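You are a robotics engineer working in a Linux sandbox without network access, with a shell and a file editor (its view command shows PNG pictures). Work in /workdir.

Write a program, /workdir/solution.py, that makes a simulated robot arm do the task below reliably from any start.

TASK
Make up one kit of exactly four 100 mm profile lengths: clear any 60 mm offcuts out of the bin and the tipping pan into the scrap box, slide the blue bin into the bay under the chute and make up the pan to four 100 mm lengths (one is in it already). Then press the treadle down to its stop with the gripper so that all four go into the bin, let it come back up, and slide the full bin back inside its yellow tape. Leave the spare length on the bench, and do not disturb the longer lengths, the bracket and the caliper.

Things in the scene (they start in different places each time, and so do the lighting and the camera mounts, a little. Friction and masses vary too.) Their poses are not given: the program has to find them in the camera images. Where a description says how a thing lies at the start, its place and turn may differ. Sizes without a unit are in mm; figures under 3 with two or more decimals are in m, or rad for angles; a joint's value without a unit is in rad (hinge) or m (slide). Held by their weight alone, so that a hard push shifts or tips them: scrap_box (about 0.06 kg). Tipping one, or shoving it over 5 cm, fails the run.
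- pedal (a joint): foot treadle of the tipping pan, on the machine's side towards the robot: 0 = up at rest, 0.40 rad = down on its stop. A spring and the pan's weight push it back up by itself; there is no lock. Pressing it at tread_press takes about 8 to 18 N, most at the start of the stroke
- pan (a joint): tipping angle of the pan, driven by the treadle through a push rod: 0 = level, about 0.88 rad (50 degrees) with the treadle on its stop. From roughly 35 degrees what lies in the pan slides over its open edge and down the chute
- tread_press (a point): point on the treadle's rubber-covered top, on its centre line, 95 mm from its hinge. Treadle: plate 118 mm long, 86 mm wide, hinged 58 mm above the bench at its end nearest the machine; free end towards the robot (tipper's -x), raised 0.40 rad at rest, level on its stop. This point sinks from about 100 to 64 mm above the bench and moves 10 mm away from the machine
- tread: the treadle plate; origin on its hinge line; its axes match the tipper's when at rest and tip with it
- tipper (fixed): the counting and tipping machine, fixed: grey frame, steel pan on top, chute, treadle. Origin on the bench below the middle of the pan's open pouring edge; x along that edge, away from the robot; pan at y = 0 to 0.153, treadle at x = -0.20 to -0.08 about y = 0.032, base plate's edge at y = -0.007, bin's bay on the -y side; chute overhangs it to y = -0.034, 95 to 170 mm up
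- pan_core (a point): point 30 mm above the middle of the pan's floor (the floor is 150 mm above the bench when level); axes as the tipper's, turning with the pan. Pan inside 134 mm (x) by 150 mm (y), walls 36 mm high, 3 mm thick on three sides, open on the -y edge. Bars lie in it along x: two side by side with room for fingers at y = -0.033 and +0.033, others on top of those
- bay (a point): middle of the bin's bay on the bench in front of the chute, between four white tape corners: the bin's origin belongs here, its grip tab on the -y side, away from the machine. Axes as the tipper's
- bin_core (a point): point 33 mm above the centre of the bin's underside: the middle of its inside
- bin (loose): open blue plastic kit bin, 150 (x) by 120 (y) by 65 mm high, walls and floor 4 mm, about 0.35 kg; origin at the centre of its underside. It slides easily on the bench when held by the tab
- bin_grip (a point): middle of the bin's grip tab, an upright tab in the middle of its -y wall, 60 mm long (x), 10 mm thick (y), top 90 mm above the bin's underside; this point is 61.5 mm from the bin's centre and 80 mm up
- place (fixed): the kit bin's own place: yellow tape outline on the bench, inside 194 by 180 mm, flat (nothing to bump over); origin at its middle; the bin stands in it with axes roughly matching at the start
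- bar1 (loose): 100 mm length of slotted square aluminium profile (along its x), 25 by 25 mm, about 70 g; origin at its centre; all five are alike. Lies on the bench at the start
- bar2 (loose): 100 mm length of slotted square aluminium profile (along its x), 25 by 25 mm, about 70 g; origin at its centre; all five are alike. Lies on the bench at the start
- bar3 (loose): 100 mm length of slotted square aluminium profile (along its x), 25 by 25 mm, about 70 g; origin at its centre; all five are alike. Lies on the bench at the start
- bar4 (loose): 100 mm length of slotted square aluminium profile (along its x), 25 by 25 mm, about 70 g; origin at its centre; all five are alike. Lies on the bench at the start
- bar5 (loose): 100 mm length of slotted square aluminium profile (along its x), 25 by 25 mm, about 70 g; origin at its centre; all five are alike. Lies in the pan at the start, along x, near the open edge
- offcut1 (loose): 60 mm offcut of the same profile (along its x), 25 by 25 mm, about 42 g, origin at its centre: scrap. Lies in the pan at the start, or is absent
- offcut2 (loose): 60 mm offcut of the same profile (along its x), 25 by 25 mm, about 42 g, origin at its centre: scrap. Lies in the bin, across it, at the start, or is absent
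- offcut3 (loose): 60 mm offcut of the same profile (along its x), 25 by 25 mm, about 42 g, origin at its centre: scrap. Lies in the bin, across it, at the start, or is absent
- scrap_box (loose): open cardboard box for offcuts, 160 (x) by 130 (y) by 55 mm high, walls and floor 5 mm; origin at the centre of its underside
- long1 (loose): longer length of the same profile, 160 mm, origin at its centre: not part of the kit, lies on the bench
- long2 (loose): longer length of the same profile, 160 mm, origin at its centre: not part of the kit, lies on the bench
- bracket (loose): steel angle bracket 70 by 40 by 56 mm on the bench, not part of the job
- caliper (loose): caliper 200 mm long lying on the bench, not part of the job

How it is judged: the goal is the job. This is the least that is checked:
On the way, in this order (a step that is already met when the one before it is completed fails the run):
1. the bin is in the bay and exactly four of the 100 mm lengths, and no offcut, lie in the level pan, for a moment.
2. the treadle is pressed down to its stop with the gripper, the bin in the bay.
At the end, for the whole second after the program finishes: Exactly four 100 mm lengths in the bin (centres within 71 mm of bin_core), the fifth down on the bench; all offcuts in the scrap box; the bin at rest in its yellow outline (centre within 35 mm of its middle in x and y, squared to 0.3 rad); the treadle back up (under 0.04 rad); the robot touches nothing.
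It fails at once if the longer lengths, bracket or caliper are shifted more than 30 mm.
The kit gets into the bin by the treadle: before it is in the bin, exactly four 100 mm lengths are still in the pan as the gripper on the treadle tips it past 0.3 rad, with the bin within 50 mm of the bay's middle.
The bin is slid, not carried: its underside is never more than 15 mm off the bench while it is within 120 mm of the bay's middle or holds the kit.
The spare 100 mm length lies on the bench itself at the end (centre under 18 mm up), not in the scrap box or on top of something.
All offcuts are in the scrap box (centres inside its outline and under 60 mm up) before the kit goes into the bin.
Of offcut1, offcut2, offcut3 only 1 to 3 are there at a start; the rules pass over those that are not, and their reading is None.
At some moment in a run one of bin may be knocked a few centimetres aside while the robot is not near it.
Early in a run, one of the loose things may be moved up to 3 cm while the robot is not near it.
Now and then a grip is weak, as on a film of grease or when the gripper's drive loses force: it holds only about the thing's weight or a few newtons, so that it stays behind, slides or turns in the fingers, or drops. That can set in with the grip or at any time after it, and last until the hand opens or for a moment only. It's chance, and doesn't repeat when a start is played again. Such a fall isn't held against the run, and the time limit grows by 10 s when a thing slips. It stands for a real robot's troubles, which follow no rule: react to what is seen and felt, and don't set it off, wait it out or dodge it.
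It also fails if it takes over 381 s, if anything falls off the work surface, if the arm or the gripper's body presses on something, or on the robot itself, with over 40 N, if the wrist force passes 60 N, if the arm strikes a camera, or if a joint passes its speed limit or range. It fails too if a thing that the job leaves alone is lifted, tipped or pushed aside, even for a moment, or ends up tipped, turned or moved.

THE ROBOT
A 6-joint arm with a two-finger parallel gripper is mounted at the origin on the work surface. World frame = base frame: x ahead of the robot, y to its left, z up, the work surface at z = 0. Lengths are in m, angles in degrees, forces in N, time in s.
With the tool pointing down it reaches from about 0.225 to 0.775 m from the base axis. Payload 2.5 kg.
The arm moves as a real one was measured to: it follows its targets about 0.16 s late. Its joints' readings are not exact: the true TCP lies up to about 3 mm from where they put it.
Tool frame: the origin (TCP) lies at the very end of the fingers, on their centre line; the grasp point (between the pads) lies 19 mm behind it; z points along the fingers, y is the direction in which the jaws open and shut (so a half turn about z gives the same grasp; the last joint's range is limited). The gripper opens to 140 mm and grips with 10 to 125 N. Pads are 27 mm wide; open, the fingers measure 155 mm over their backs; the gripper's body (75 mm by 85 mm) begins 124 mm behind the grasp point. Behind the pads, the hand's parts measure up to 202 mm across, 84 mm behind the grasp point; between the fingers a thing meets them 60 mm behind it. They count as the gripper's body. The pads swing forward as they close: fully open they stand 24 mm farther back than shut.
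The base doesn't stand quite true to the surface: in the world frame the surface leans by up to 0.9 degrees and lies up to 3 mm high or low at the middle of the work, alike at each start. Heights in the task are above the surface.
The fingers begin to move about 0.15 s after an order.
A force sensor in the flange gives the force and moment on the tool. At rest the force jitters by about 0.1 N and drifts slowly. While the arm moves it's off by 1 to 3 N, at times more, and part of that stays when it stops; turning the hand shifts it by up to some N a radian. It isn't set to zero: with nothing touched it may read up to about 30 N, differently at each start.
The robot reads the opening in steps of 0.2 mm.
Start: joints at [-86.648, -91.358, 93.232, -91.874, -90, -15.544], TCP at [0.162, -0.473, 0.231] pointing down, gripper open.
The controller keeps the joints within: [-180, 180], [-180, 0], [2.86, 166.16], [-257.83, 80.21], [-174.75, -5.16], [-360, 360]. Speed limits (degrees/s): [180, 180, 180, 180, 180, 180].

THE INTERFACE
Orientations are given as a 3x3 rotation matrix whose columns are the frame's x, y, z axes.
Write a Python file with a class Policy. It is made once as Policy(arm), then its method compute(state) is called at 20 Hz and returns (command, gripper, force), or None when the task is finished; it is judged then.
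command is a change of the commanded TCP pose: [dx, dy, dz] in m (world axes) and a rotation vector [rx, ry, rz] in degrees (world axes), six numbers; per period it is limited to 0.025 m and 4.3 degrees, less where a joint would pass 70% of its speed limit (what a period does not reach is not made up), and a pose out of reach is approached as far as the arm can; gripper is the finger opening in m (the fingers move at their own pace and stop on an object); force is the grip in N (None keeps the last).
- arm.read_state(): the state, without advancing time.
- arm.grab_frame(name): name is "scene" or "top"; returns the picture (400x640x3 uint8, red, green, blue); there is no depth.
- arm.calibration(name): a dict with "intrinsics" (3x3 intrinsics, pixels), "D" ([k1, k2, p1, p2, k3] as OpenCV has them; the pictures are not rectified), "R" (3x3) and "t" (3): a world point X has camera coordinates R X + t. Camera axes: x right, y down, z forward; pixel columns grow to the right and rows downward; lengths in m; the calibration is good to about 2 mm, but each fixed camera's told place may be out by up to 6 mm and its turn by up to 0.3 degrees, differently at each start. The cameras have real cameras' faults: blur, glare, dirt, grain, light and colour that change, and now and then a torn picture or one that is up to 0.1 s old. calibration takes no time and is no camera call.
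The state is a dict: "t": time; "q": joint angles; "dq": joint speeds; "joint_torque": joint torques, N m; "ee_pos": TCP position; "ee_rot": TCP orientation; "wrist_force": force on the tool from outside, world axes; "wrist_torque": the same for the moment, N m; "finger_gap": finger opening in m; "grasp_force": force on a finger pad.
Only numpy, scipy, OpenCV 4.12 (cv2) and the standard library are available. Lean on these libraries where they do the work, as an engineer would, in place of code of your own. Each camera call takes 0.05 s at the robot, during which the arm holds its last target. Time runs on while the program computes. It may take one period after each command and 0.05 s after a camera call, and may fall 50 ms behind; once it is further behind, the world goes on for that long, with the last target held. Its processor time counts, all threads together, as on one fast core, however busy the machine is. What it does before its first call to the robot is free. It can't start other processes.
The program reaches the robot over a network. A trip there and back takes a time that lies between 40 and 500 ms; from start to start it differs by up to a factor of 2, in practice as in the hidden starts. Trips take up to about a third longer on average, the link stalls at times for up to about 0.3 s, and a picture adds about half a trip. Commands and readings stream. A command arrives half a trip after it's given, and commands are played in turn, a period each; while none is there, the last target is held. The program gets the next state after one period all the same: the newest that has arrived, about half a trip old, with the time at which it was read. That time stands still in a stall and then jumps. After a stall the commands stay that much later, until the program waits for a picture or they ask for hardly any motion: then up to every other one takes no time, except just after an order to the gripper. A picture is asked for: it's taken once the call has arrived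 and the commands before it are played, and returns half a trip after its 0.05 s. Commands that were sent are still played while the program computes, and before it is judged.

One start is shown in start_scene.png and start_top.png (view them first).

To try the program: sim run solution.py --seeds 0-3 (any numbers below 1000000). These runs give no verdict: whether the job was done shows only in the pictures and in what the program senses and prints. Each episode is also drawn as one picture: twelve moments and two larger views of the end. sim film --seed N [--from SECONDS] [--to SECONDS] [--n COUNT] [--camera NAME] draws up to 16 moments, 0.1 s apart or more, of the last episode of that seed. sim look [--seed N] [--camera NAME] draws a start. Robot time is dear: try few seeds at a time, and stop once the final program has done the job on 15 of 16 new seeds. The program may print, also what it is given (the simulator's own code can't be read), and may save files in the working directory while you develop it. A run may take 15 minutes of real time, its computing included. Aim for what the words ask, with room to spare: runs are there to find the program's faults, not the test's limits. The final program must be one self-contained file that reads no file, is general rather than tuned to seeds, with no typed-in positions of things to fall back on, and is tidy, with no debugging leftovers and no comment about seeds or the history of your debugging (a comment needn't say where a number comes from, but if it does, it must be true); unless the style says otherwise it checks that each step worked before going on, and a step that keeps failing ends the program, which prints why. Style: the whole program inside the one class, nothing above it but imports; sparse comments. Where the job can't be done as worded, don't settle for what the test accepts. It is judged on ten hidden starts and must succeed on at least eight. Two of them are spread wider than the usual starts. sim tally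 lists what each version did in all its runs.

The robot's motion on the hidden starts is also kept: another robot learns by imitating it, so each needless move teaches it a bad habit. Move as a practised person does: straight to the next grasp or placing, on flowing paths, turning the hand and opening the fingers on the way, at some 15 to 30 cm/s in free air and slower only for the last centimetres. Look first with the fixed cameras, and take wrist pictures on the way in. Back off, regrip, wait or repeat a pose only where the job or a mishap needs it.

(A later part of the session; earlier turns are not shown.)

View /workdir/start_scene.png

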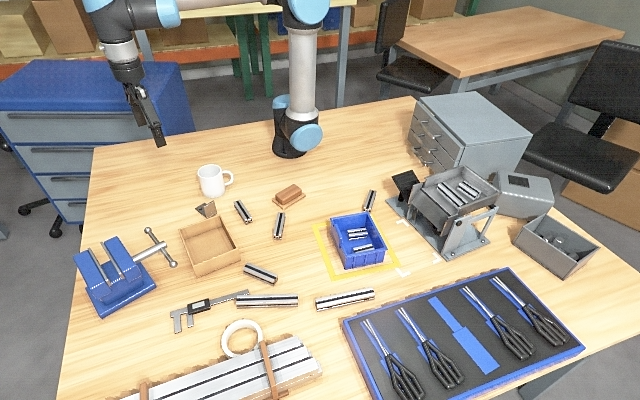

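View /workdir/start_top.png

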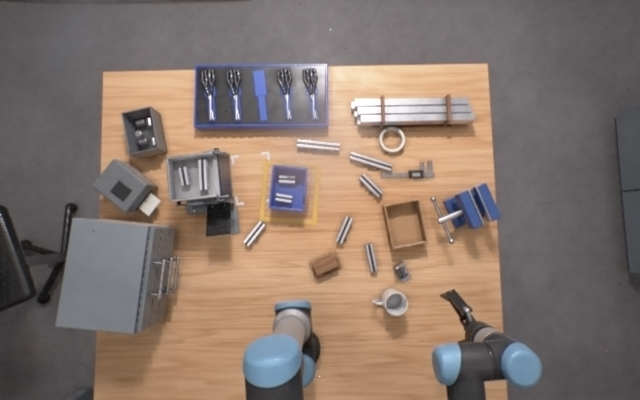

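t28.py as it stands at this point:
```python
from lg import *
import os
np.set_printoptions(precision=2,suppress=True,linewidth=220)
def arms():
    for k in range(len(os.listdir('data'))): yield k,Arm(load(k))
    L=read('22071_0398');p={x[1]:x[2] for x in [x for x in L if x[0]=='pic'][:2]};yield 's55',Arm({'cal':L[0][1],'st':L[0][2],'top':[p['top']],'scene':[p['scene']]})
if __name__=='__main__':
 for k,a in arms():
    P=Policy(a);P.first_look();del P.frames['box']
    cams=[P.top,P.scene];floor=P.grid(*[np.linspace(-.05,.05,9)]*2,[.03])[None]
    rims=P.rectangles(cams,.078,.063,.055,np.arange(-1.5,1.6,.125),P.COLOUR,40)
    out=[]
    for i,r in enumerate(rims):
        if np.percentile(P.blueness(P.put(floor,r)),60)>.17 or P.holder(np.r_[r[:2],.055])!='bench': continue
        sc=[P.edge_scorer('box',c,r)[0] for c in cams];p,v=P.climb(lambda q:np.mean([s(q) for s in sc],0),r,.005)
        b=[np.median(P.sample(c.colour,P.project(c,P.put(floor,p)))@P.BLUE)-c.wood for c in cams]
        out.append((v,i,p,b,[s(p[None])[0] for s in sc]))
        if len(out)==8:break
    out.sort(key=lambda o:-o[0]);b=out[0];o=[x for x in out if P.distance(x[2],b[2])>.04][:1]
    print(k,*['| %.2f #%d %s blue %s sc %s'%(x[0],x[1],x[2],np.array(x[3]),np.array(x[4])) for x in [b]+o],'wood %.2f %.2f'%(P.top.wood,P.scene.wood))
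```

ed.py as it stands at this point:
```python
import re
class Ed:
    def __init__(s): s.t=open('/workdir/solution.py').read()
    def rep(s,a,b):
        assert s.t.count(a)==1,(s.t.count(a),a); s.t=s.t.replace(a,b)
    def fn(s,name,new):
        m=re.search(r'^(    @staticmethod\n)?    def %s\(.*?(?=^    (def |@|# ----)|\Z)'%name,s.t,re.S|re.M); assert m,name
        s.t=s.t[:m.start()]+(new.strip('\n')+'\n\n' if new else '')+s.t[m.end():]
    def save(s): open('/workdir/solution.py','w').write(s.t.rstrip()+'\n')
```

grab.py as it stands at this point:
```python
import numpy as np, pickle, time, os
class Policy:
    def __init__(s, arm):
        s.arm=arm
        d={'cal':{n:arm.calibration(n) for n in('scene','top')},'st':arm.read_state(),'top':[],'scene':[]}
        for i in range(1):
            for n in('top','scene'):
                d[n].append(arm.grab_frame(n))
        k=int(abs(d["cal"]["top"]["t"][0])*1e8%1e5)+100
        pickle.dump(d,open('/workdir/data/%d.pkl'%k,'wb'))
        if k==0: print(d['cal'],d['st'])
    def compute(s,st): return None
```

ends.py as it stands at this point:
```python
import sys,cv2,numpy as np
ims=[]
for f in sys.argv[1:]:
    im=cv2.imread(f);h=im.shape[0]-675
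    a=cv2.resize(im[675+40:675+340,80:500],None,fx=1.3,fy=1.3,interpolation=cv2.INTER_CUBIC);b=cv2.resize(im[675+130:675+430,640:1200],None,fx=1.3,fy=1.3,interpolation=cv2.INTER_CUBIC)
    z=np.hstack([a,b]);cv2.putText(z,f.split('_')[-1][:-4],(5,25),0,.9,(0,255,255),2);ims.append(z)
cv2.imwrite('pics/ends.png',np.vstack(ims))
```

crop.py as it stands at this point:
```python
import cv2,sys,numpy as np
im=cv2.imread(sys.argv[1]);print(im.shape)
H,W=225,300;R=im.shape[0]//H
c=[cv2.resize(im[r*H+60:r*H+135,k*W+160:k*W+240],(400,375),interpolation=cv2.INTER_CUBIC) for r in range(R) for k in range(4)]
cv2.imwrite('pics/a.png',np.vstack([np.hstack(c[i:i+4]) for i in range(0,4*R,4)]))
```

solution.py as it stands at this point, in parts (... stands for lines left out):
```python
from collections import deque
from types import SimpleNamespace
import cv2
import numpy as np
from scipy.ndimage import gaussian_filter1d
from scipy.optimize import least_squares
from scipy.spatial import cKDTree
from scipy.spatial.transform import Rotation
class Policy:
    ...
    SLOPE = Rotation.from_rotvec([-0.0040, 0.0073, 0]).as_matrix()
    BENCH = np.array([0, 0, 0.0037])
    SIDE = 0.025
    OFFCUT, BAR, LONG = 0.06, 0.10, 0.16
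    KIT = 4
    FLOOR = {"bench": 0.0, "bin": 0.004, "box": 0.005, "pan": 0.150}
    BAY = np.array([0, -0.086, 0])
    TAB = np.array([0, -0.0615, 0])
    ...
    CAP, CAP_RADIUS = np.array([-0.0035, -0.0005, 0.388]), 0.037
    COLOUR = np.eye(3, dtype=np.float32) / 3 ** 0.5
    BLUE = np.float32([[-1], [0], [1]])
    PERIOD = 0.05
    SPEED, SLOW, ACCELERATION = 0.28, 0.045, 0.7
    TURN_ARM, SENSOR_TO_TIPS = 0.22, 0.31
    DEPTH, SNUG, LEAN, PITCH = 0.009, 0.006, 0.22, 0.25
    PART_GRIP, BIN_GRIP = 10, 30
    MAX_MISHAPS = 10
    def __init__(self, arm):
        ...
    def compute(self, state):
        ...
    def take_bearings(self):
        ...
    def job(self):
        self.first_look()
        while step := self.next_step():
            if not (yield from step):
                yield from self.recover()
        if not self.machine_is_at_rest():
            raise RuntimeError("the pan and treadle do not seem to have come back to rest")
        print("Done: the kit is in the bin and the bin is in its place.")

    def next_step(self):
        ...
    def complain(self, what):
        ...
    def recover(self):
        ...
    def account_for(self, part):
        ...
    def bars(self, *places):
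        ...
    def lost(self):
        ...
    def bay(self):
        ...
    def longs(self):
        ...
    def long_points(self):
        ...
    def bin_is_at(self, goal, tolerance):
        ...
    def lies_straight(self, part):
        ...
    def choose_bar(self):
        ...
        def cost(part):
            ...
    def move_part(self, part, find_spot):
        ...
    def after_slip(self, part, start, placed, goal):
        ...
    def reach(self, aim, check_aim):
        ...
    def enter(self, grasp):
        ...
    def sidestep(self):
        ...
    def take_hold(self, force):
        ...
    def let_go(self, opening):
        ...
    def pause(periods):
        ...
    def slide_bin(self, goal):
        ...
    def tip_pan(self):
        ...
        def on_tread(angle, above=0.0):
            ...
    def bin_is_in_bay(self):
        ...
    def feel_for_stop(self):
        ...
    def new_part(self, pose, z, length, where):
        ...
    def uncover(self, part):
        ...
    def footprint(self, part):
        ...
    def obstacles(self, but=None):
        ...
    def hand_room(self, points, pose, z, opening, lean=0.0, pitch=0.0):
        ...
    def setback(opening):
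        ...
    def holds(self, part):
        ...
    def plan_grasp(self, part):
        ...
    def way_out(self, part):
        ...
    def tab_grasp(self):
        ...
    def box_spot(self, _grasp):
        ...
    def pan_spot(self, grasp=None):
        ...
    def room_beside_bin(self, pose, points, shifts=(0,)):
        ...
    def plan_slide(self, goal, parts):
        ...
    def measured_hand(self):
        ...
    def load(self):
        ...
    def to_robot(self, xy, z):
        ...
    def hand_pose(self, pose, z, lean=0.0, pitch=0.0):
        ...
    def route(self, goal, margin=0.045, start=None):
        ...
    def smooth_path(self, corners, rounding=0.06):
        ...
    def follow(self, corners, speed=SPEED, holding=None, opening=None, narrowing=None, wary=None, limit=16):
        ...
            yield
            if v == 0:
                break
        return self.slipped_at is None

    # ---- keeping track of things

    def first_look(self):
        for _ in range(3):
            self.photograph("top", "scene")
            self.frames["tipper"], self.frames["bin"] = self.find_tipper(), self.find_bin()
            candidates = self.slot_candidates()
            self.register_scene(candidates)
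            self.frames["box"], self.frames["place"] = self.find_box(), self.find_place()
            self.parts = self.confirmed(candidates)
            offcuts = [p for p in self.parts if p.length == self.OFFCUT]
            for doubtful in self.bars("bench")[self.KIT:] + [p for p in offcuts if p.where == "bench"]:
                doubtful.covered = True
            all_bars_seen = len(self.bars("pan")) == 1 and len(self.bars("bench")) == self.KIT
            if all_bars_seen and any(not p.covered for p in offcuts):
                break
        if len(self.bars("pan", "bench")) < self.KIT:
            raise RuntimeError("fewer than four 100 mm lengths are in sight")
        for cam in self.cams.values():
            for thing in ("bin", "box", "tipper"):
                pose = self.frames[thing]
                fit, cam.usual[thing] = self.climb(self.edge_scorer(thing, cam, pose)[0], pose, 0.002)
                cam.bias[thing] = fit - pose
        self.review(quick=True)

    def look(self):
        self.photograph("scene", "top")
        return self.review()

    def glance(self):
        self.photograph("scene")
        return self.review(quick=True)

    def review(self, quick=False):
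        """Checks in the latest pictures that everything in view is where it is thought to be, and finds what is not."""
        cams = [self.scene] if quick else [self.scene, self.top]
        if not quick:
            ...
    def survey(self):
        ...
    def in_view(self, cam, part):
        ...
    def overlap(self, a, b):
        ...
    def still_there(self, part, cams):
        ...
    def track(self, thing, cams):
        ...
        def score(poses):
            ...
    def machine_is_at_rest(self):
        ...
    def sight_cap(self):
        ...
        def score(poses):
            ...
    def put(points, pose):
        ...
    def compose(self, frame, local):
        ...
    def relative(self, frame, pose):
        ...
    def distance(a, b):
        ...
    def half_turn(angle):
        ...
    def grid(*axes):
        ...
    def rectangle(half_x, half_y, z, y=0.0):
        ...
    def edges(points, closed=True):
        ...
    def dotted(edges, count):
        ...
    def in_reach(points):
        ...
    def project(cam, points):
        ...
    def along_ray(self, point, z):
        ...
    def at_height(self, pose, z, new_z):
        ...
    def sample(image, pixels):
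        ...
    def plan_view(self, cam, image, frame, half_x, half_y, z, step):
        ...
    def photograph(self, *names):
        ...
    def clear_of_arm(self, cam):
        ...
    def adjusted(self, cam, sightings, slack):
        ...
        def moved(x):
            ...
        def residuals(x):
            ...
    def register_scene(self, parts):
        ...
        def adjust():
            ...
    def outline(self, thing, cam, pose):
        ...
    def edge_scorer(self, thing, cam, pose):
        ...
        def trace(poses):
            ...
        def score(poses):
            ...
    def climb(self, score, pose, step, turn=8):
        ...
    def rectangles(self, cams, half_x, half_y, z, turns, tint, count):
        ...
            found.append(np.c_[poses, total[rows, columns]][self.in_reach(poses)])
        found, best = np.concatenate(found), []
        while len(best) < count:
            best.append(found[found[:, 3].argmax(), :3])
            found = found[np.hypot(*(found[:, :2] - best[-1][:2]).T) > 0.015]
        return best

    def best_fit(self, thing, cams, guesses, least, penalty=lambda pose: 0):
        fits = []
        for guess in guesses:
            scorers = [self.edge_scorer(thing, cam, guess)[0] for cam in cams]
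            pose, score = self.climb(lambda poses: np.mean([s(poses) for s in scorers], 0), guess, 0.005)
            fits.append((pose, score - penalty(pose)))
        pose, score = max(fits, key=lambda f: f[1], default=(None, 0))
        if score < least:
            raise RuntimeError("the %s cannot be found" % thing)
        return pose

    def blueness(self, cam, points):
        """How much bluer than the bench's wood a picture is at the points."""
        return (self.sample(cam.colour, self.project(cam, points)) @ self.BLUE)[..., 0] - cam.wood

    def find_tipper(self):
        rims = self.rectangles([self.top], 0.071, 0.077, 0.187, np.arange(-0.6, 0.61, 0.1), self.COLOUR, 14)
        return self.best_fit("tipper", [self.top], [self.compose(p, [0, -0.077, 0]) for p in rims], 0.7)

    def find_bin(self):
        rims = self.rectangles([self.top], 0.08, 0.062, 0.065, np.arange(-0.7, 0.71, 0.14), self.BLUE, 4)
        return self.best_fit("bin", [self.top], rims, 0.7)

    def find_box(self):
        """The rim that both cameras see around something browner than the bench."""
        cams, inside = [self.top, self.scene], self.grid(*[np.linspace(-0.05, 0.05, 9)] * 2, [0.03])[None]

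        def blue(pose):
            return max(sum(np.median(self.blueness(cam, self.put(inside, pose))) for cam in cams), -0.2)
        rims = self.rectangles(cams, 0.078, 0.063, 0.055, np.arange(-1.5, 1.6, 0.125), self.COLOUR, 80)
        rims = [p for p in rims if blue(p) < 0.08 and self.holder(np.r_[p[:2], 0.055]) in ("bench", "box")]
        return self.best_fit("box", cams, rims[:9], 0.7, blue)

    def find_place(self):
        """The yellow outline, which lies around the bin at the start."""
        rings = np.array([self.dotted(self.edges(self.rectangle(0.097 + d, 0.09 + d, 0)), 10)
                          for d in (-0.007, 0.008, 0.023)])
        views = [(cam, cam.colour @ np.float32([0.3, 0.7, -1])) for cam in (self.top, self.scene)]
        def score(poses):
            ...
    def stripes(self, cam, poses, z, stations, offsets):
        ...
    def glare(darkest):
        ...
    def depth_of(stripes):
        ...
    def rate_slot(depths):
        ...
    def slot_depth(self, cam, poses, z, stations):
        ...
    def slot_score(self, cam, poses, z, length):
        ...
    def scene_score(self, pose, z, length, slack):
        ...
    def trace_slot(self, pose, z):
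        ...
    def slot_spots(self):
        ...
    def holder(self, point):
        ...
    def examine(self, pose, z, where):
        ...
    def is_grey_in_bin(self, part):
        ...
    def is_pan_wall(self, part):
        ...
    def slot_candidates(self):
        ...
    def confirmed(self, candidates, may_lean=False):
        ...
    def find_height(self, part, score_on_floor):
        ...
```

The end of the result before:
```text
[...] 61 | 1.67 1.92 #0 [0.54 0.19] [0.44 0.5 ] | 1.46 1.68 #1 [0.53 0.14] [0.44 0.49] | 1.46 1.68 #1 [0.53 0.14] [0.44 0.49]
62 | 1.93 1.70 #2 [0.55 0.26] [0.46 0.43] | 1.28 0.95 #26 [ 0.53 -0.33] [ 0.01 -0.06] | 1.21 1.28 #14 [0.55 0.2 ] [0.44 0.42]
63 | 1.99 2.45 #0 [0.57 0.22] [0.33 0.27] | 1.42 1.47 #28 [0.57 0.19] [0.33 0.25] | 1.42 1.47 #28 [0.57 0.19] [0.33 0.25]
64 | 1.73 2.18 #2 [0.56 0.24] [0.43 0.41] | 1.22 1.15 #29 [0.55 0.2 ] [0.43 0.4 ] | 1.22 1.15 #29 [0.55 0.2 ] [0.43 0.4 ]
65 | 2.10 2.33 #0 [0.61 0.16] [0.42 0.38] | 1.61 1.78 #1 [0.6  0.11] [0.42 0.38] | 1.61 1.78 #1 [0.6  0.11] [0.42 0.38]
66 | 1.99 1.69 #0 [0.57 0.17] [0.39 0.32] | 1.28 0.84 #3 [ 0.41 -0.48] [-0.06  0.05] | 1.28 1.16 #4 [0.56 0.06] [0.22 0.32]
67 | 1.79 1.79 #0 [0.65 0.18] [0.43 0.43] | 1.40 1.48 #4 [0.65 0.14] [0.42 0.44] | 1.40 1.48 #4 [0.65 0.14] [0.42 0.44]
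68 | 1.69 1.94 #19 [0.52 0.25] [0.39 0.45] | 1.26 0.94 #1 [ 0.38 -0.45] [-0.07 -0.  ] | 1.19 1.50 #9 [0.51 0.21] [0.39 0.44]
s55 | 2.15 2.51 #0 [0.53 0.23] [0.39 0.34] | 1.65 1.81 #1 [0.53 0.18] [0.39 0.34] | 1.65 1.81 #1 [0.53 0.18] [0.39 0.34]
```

```bash
cd /workdir && export OPENBLAS_NUM_THREADS=1 && cat > t39.py <<'EOF'
from t28 import *
inside=Policy.grid(*[np.linspace(-.05,.05,9)]*2,[.17])[None];R=[]
for k,a in arms():
    P=Policy(a);P.photograph('top','scene');row=[]
    for cams in ([P.top],[P.top,P.scene]):
        rims=P.rectangles(cams,.071,.077,.187,np.arange(-.6,.61,.1),P.COLOUR,60)
        ok=[min(np.median(P.blueness(c,P.put(inside,r))) for c in (P.top,P.scene))>.1 for r in rims]
        fits=[P.climb(P.edge_scorer('tipper',P.top,g)[0],g,.005) if o else (g,0) for r,o in zip(rims,ok) for g in [P.compose(r,[0,-.077,0])]]
        b=max(f[1] for f in fits);i=[j for j,f in enumerate(fits) if f[1]>b-.06][0];row+=[i,sum(ok[:i]),round(b*100)]
    rims=P.rectangles([P.top],.08,.062,.065,np.arange(-.7,.71,.14),P.BLUE,12)
    fits=[P.climb(P.edge_scorer('bin',P.top,g)[0],g,.005) for g in rims];p,b=max(fits,key=lambda f:f[1])
    row+=[[j for j,f in enumerate(fits) if f[1]>b-.06][0],round(b*100),round(100*max(f[1] for f in fits if P.distance(f[0],p)>.01))]
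    R.append(row)
    if row[1]>1 or row[4]>1 or row[6]>0 or row[7]-row[8]<30 or abs(row[2]-row[5])>6: print(k,row)
print(np.max(R,0),np.min(R,0))
EOF
python3 t39.py
```

```text
4 [0, 0, 179, 4, np.int64(2), 179, 0, 223, 143]
10 [0, 0, 202, 0, 0, 186, 0, 224, 160]
21 [1, np.int64(1), 171, 3, np.int64(3), 171, 0, 220, 161]
25 [0, 0, 188, 4, np.int64(4), 188, 0, 205, 148]
39 [0, 0, 186, 2, np.int64(2), 186, 0, 156, 111]
41 [1, np.int64(0), 192, 7, np.int64(4), 192, 0, 220, 164]
51 [4, np.int64(0), 186, 30, np.int64(12), 186, 0, 222, 176]
68 [19, np.int64(2), 169, 7, np.int64(4), 169, 0, 224, 160]
[ 19   2 223  30  12 223   0 230 182] [  0   0 143   0   0 143   0 156 109]
```

```bash
cd /workdir && export OPENBLAS_NUM_THREADS=1 && cat > e40.py <<'EOF'
from ed import Ed
e=Ed()
e.fn('find_tipper','''    def find_tipper(self):
        """The rim around something greyer than the bench that fits the machine's outline in both pictures."""
        rims = self.rectangles([self.top], 0.071, 0.077, 0.187, np.arange(-0.6, 0.61, 0.1), self.COLOUR, 60)
        guesses = [self.compose(p, [0, -0.077, 0]) for p in rims if min(self.blueness_inside(p, 0.17)) > 0.1]

        def seen_from_aside(pose):
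            return self.climb(self.edge_scorer("tipper", self.scene, pose)[0], pose, 0.005)[1]
        return self.best_fit("tipper", [self.top], guesses[:10], 2.3, seen_from_aside)
''')
e.fn('find_box','''    def find_box(self):
        """The rim that both cameras see around something browner than the bench."""
        cams = [self.top, self.scene]

        def brown(pose):
            return min(-sum(self.blueness_inside(pose, 0.03)), 0.2)
        rims = self.rectangles(cams, 0.078, 0.063, 0.055, np.arange(-1.5, 1.6, 0.125), self.COLOUR, 80)
        rims = [p for p in rims if brown(p) > -0.08 and self.holder(np.r_[p[:2], 0.055]) in ("bench", "box")]
        return self.best_fit("box", cams, rims[:9], 0.7, brown)
''')
e.rep("least, penalty=lambda pose: 0):","least, bonus=lambda pose: 0):")
e.rep("score - penalty(pose)","score + bonus(pose)")
e.rep('''    def find_tipper(self):''','''    def blueness_inside(self, pose, z):
        inside = self.put(self.grid(*[np.linspace(-0.05, 0.05, 9)] * 2, [z])[None], pose)
        return [np.median(self.blueness(cam, inside)) for cam in self.cams.values()]

    def find_tipper(self):''')
e.fn('first_look','''    def first_look(self):
        for tries_left in (2, 1, 0):
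            try:
                if self.take_stock():
                    break
            except RuntimeError:
                if not tries_left:
                    raise
        for cam in self.cams.values():
            for thing in ("bin", "box", "tipper"):
                pose = self.frames[thing]
                fit, cam.usual[thing] = self.climb(self.edge_scorer(thing, cam, pose)[0], pose, 0.002)
                cam.bias[thing] = fit - pose
        self.review(quick=True)

    def take_stock(self):
        """Finds everything in new pictures; says whether all the pieces that the task names are among them."""
        self.photograph("top", "scene")
        self.frames = {"tipper": self.find_tipper(), "bin": self.find_bin()}
        candidates = self.slot_candidates()
        self.register_scene(candidates)
        self.frames["box"], self.frames["place"] = self.find_box(), self.find_place()
        self.parts = self.confirmed(candidates)
        if len(self.bars("pan")) != 1 or len(self.bars("bench")) < self.KIT - 1:
            raise RuntimeError("the 100 mm lengths in the pan and on the bench cannot be made out")
        offcuts = [p for p in self.parts if p.length == self.OFFCUT]
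        for doubtful in self.bars("bench")[self.KIT:] + [p for p in offcuts if p.where == "bench"]:
            doubtful.covered = True
        return len(self.bars("bench")) == self.KIT and any(not p.covered for p in offcuts)
''')
e.rep('''self.holder(np.r_[p[:2], 0.055]) in ("bench", "box")]''','''self.holder(np.r_[p[:2], 0.055]) == "bench"]''')
e.save()
EOF
python3 e40.py; cat > t40.py <<'EOF'
from t28 import *
class Q(Policy):
    def best_fit(s,thing,cams,guesses,least,bonus=lambda p:0):
        fits=[]
        for g in guesses:
            sc=[s.edge_scorer(thing,c,g)[0] for c in cams];p,v=s.climb(lambda q:np.mean([x(q) for x in sc],0),g,.005);fits.append((p,v+bonus(p)))
        p,v=max(fits,key=lambda f:f[1]);s.r[thing]=[v,max([f[1] for f in fits if s.distance(f[0],p)>.09],default=0),[j for j,f in enumerate(fits) if f[1]>v-.06][0]];return p
R=[]
for k,a in arms():
    P=Q(a);P.r={};P.first_look();R.append([P.r[t] for t in('tipper','bin','box')])
    n=[len(P.bars('bench')),len(P.bars('pan')),len(P.longs()),len(P.lost())]
    if n!=[4,1,2,0] or k==68 or P.r['box'][0]<1.5: print(k,n,np.array(R[-1]).ravel(),[p.where for p in P.parts if p.length==.06])
R=np.array(R);print(R.min(0),R.max(0),(R[...,0]-R[...,1]).min(0),sep='\n')
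P=Policy(a);t=time.process_time();P.first_look();print(time.process_time()-t)
EOF
python3 t40.py
```

```text
16 [4, 1, 2, 0] [4.04 1.74 0.   2.27 0.   0.   1.5  1.24 0.  ] ['pan', 'bin', 'bin']
19 [4, 1, 2, 0] [3.4  1.76 0.   2.13 1.3  0.   1.32 0.52 0.  ] ['bin', 'pan']
36 [4, 1, 2, 0] [3.17 2.07 0.   1.85 0.78 0.   1.45 0.91 0.  ] ['pan', 'bin', 'bin']
42 [4, 1, 2, 0] [4.43 2.17 0.   2.23 0.   0.   1.48 1.1  0.  ] ['pan', 'bin', 'bin']
43 [4, 1, 2, 0] [3.72 1.63 0.   1.89 1.23 0.   1.43 1.05 0.  ] ['bin']
55 [4, 1, 2, 0] [3.86 1.41 0.   2.1  0.   0.   1.43 0.74 0.  ] ['pan', 'bin']
58 [4, 1, 2, 0] [3.72 1.45 0.   2.05 1.21 0.   1.41 0.93 0.  ] ['bin']
63 [4, 1, 1, 0] [4.44 2.14 0.   2.05 0.   0.   1.48 1.07 0.  ] ['bin', 'bin', 'bench']
68 [4, 1, 2, 0] [3.63 1.68 2.   2.24 1.33 0.   2.03 0.99 0.  ] ['bin', 'bin', 'pan']
[[3.16 1.01 0.  ]
 [1.56 0.   0.  ]
 [1.32 0.39 0.  ]]
[[4.77 2.82 2.  ]
 [2.3  1.58 0.  ]
 [2.08 1.4  1.  ]]
[0.86 0.35 0.26]
0.9771530949999914
```

```bash
cd /workdir && export OPENBLAS_NUM_THREADS=1 && sed -i 's/return self.best_fit("box", cams, rims\[:9\], 0.7, brown)/return self.best_fit("box", cams, rims[:9], 1.0, brown)/' solution.py && sim run grab.py --seeds 200-231 | tail -1; n=69; for f in $(ls -tr data | awk -F. '$1>=100'); do mv data/$f data/$n.pkl; n=$((n+1)); done; echo $n; cat > t41.py <<'EOF'
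from t28 import *
exec(open('t40.py').read().split('R=[]')[0])
k0,k1=int(sys.argv[1]),int(sys.argv[2]);ims=[]
for k in range(k0,k1):
    a=Arm(load(k));P=Q(a);P.r={}
    try: P.first_look()
    except RuntimeError as e: print(k,e);ims.append(cv2.resize(a.d['top'][0],None,fx=1.3,fy=1.3)[130:400,160:650]);continue
    n=[len(P.bars('bench')),len(P.bars('pan')),len(P.longs()),len(P.lost())]
    tr=P.plan_slide(P.bay(),P.longs());r=min(P.room_beside_bin(q,P.long_points())[0] for q in tr)
    print(k,n,np.array([P.r[t] for t in('tipper','bin','box')]).ravel(),[p.where for p in P.parts if p.length==.06],'slide %.0f'%(r*1e3),[(p.where,p.length,round(g.room*1e3,1)) for p in P.parts if p.length<.15 for g in [P.plan_grasp(p)] if g.room<.005])
    ims.append(draw(P,P.top,a.d['top'][0],1.3)[130:400,160:650])
cv2.imwrite('pics/a.png',grid(ims,4))
EOF
python3 t41.py 69 $n
```

View /workdir/pics/a.png

```text
32 run
101
69 [4, 1, 2, 0] [3.92 2.18 1.   2.22 1.   0.   2.14 0.86 0.  ] ['bin', 'pan', 'bin'] slide 38 []
70 [4, 1, 2, 0] [3.87 1.74 2.   2.05 0.   0.   1.73 1.25 0.  ] ['pan', 'bin', 'bin'] slide 54 []
71 [4, 1, 2, 0] [3.95 2.19 0.   2.2  1.07 0.   1.66 0.94 0.  ] ['bin'] slide 38 []
72 [4, 1, 2, 0] [3.5  1.31 0.   2.23 1.54 0.   1.29 1.11 2.  ] ['bin', 'pan'] slide 27 []
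73 [4, 1, 2, 0] [3.62 2.14 0.   2.1  0.91 0.   1.72 1.03 0.  ] ['bin', 'pan', 'bin'] slide 12 []
74 [4, 1, 2, 0] [3.46 1.77 1.   2.09 1.26 0.   1.77 1.02 0.  ] ['pan'] slide 84 []
75 [4, 1, 2, 0] [3.51 2.32 0.   1.98 1.14 0.   1.47 1.06 0.  ] ['pan', 'bin', 'bin'] slide 9 []
76 [4, 1, 2, 0] [3.93 2.75 0.   2.09 1.49 0.   1.87 1.3  0.  ] ['pan', 'bin', 'bin'] slide 27 []
77 [4, 1, 2, 0] [3.8  1.77 0.   2.2  0.94 0.   1.97 0.76 0.  ] ['bin'] slide 34 []
78 [4, 1, 1, 0] [3.35 2.35 0.   2.22 1.19 0.   1.46 0.79 0.  ] ['pan'] slide 48 []
79 [4, 1, 2, 0] [3.73 2.15 0.   1.76 1.3  0.   1.39 0.99 1.  ] ['pan', 'bin'] slide 85 []
80 [4, 1, 2, 0] [3.43 2.15 0.   2.2  1.34 0.   1.7  0.98 0.  ] ['pan'] slide -30 []
81 [4, 1, 2, 0] [4.4  2.29 0.   2.22 1.06 0.   1.7  1.24 0.  ] ['bin'] slide -3 []
82 [4, 1, 2, 0] [3.63 1.99 0.   2.11 1.31 0.   1.48 0.57 0.  ] ['bin'] slide 38 []
83 [4, 1, 2, 0] [3.99 2.41 0.   2.21 0.98 0.   1.59 1.19 1.  ] ['bin', 'bin', 'pan'] slide 35 []
84 [4, 1, 2, 0] [3.3  2.39 1.   2.07 1.02 0.   1.61 0.91 0.  ] ['pan', 'bin'] slide 65 []
85 [4, 1, 2, 0] [4.51 2.64 0.   2.2  1.04 0.   1.65 0.99 0.  ] ['pan', 'bin'] slide 29 []
86 [4, 1, 2, 0] [3.45 1.98 0.   2.19 0.   0.   1.88 0.78 0.  ] ['bin', 'bin', 'pan'] slide 43 []
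87 [4, 1, 2, 0] [3.73 1.36 0.   1.7  1.1  0.   1.59 1.06 0.  ] ['bin'] slide 77 []
88 [4, 1, 2, 0] [3.65 2.15 0.   2.21 0.   0.   1.5  0.5  0.  ] ['pan', 'bin', 'bin'] slide 32 []
89 [4, 1, 2, 0] [3.66 2.3  0.   2.22 0.8  0.   1.98 1.38 0.  ] ['bin', 'pan'] slide 72 []
90 [4, 1, 2, 0] [3.89 1.94 0.   2.14 1.27 0.   1.67 1.1  0.  ] ['pan'] slide 117 []
91 [4, 1, 2, 0] [4.98 2.64 0.   2.21 1.08 0.   1.75 1.16 0.  ] ['bin', 'bin', 'pan'] slide 46 []
92 [4, 1, 2, 0] [4.63 2.74 0.   2.21 1.24 0.   1.46 0.68 0.  ] ['bin', 'pan'] slide 42 []
93 [4, 1, 2, 0] [3.53 2.42 0.   2.24 0.98 0.   1.73 1.14 0.  ] ['bin'] slide 77 []
94 [4, 1, 2, 0] [4.17 2.87 0.   2.18 1.52 0.   1.35 1.17 1.  ] ['pan', 'bin', 'bin'] slide 34 []
95 [4, 1, 2, 0] [3.56 1.91 0.   2.16 1.34 0.   1.58 1.01 0.  ] ['pan', 'bin'] slide 15 []
96 [4, 1, 2, 0] [3.53 2.37 0.   2.2  1.02 0.   1.59 0.96 0.  ] ['pan', 'bin'] slide 82 []
97 [4, 1, 2, 0] [3.7  1.78 0.   1.97 0.28 0.   1.65 0.71 0.  ] ['pan', 'bin', 'bin'] slide 65 []
98 [4, 1, 2, 0] [4.59 2.57 0.   2.23 0.   0.   1.88 0.91 0.  ] ['bin'] slide 38 []
99 [4, 1, 2, 0] [3.66 2.03 0.   2.21 1.41 0.   1.86 0.97 0.  ] ['bin'] slide 36 []
100 [4, 1, 2, 0] [3.24 2.38 0.   2.07 1.19 0.   1.34 0.64 0.  ] ['bin'] slide 15 []
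```

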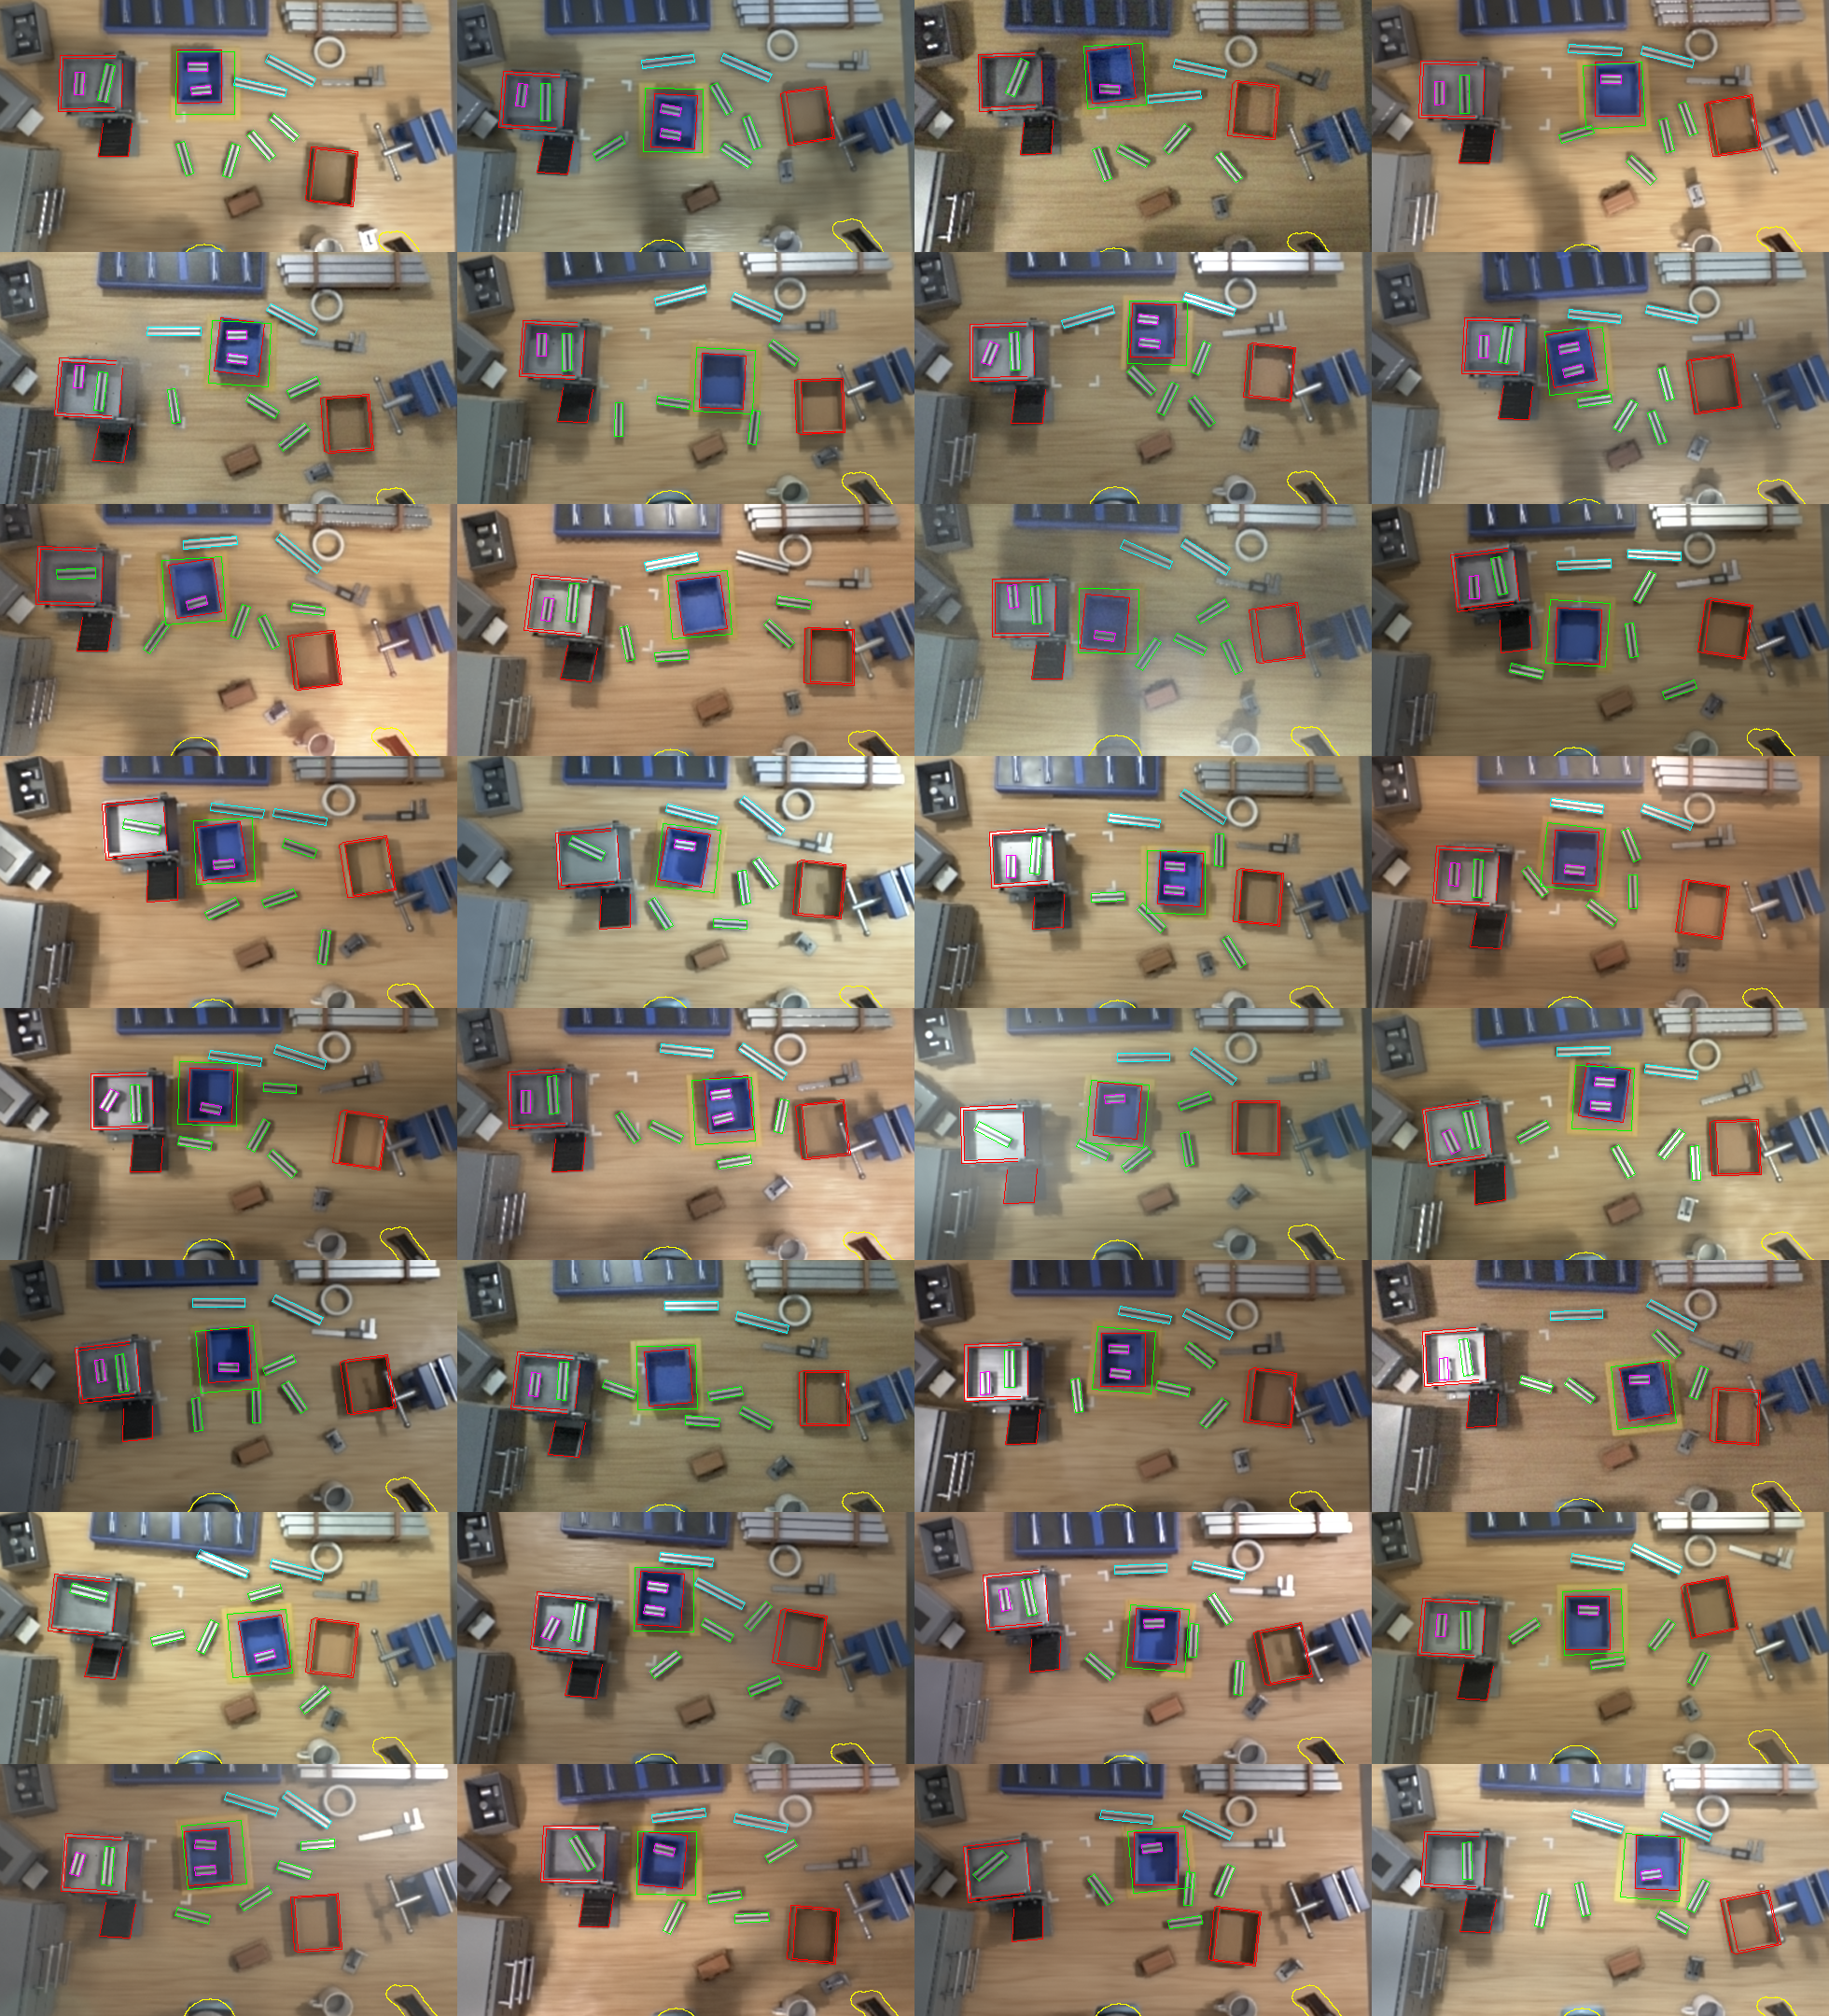

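```bash
cd /workdir && cp solution.py keep_v16.py && awk 'length>120' solution.py; python3 -m pyflakes solution.py 2>/dev/null; sim run solution.py --seeds 110-113 | tee -a runs.txt | tee last.txt; python3 ends.py $(grep -o '/workdir/pics/film[^ ]*png' last.txt)
```

View /workdir/pics/ends.png

```text
seed 110: ran (80.53 s, 1.57 s of it while the program computed)
  peaks (forces smoothed over 0.04 s; joint_speed as a share of its limit): {'wrist_N': 22.57, 'joint_speed': 0.36}
  printed:
    Done: the kit is in the bin and the bin is in its place.
seed 111: ran (80.06 s, 2.01 s of it while the program computed)
  peaks (forces smoothed over 0.04 s; joint_speed as a share of its limit): {'wrist_N': 24.51, 'joint_speed': 0.37}
  printed:
    Done: the kit is in the bin and the bin is in its place.
seed 112: ran (59.11 s, 1.84 s of it while the program computed)
  peaks (forces smoothed over 0.04 s; joint_speed as a share of its limit): {'wrist_N': 31.03, 'joint_speed': 0.4}
  printed:
    Done: the kit is in the bin and the bin is in its place.
seed 113: ran (78.04 s, 1.89 s of it while the program computed)
  peaks (forces smoothed over 0.04 s; joint_speed as a share of its limit): {'wrist_N': 31.18, 'joint_speed': 0.36}
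  printed:
    8.8 s: the piece slipped out of the fingers
    Done: the kit is in the bin and the bin is in its place.
seed 110 drawn, picture: /workdir/pics/film_177_110.png
seed 111 drawn, picture: /workdir/pics/film_177_111.png
seed 112 drawn, picture: /workdir/pics/film_177_112.png
seed 113 drawn, picture: /workdir/pics/film_177_113.png
4 run
```

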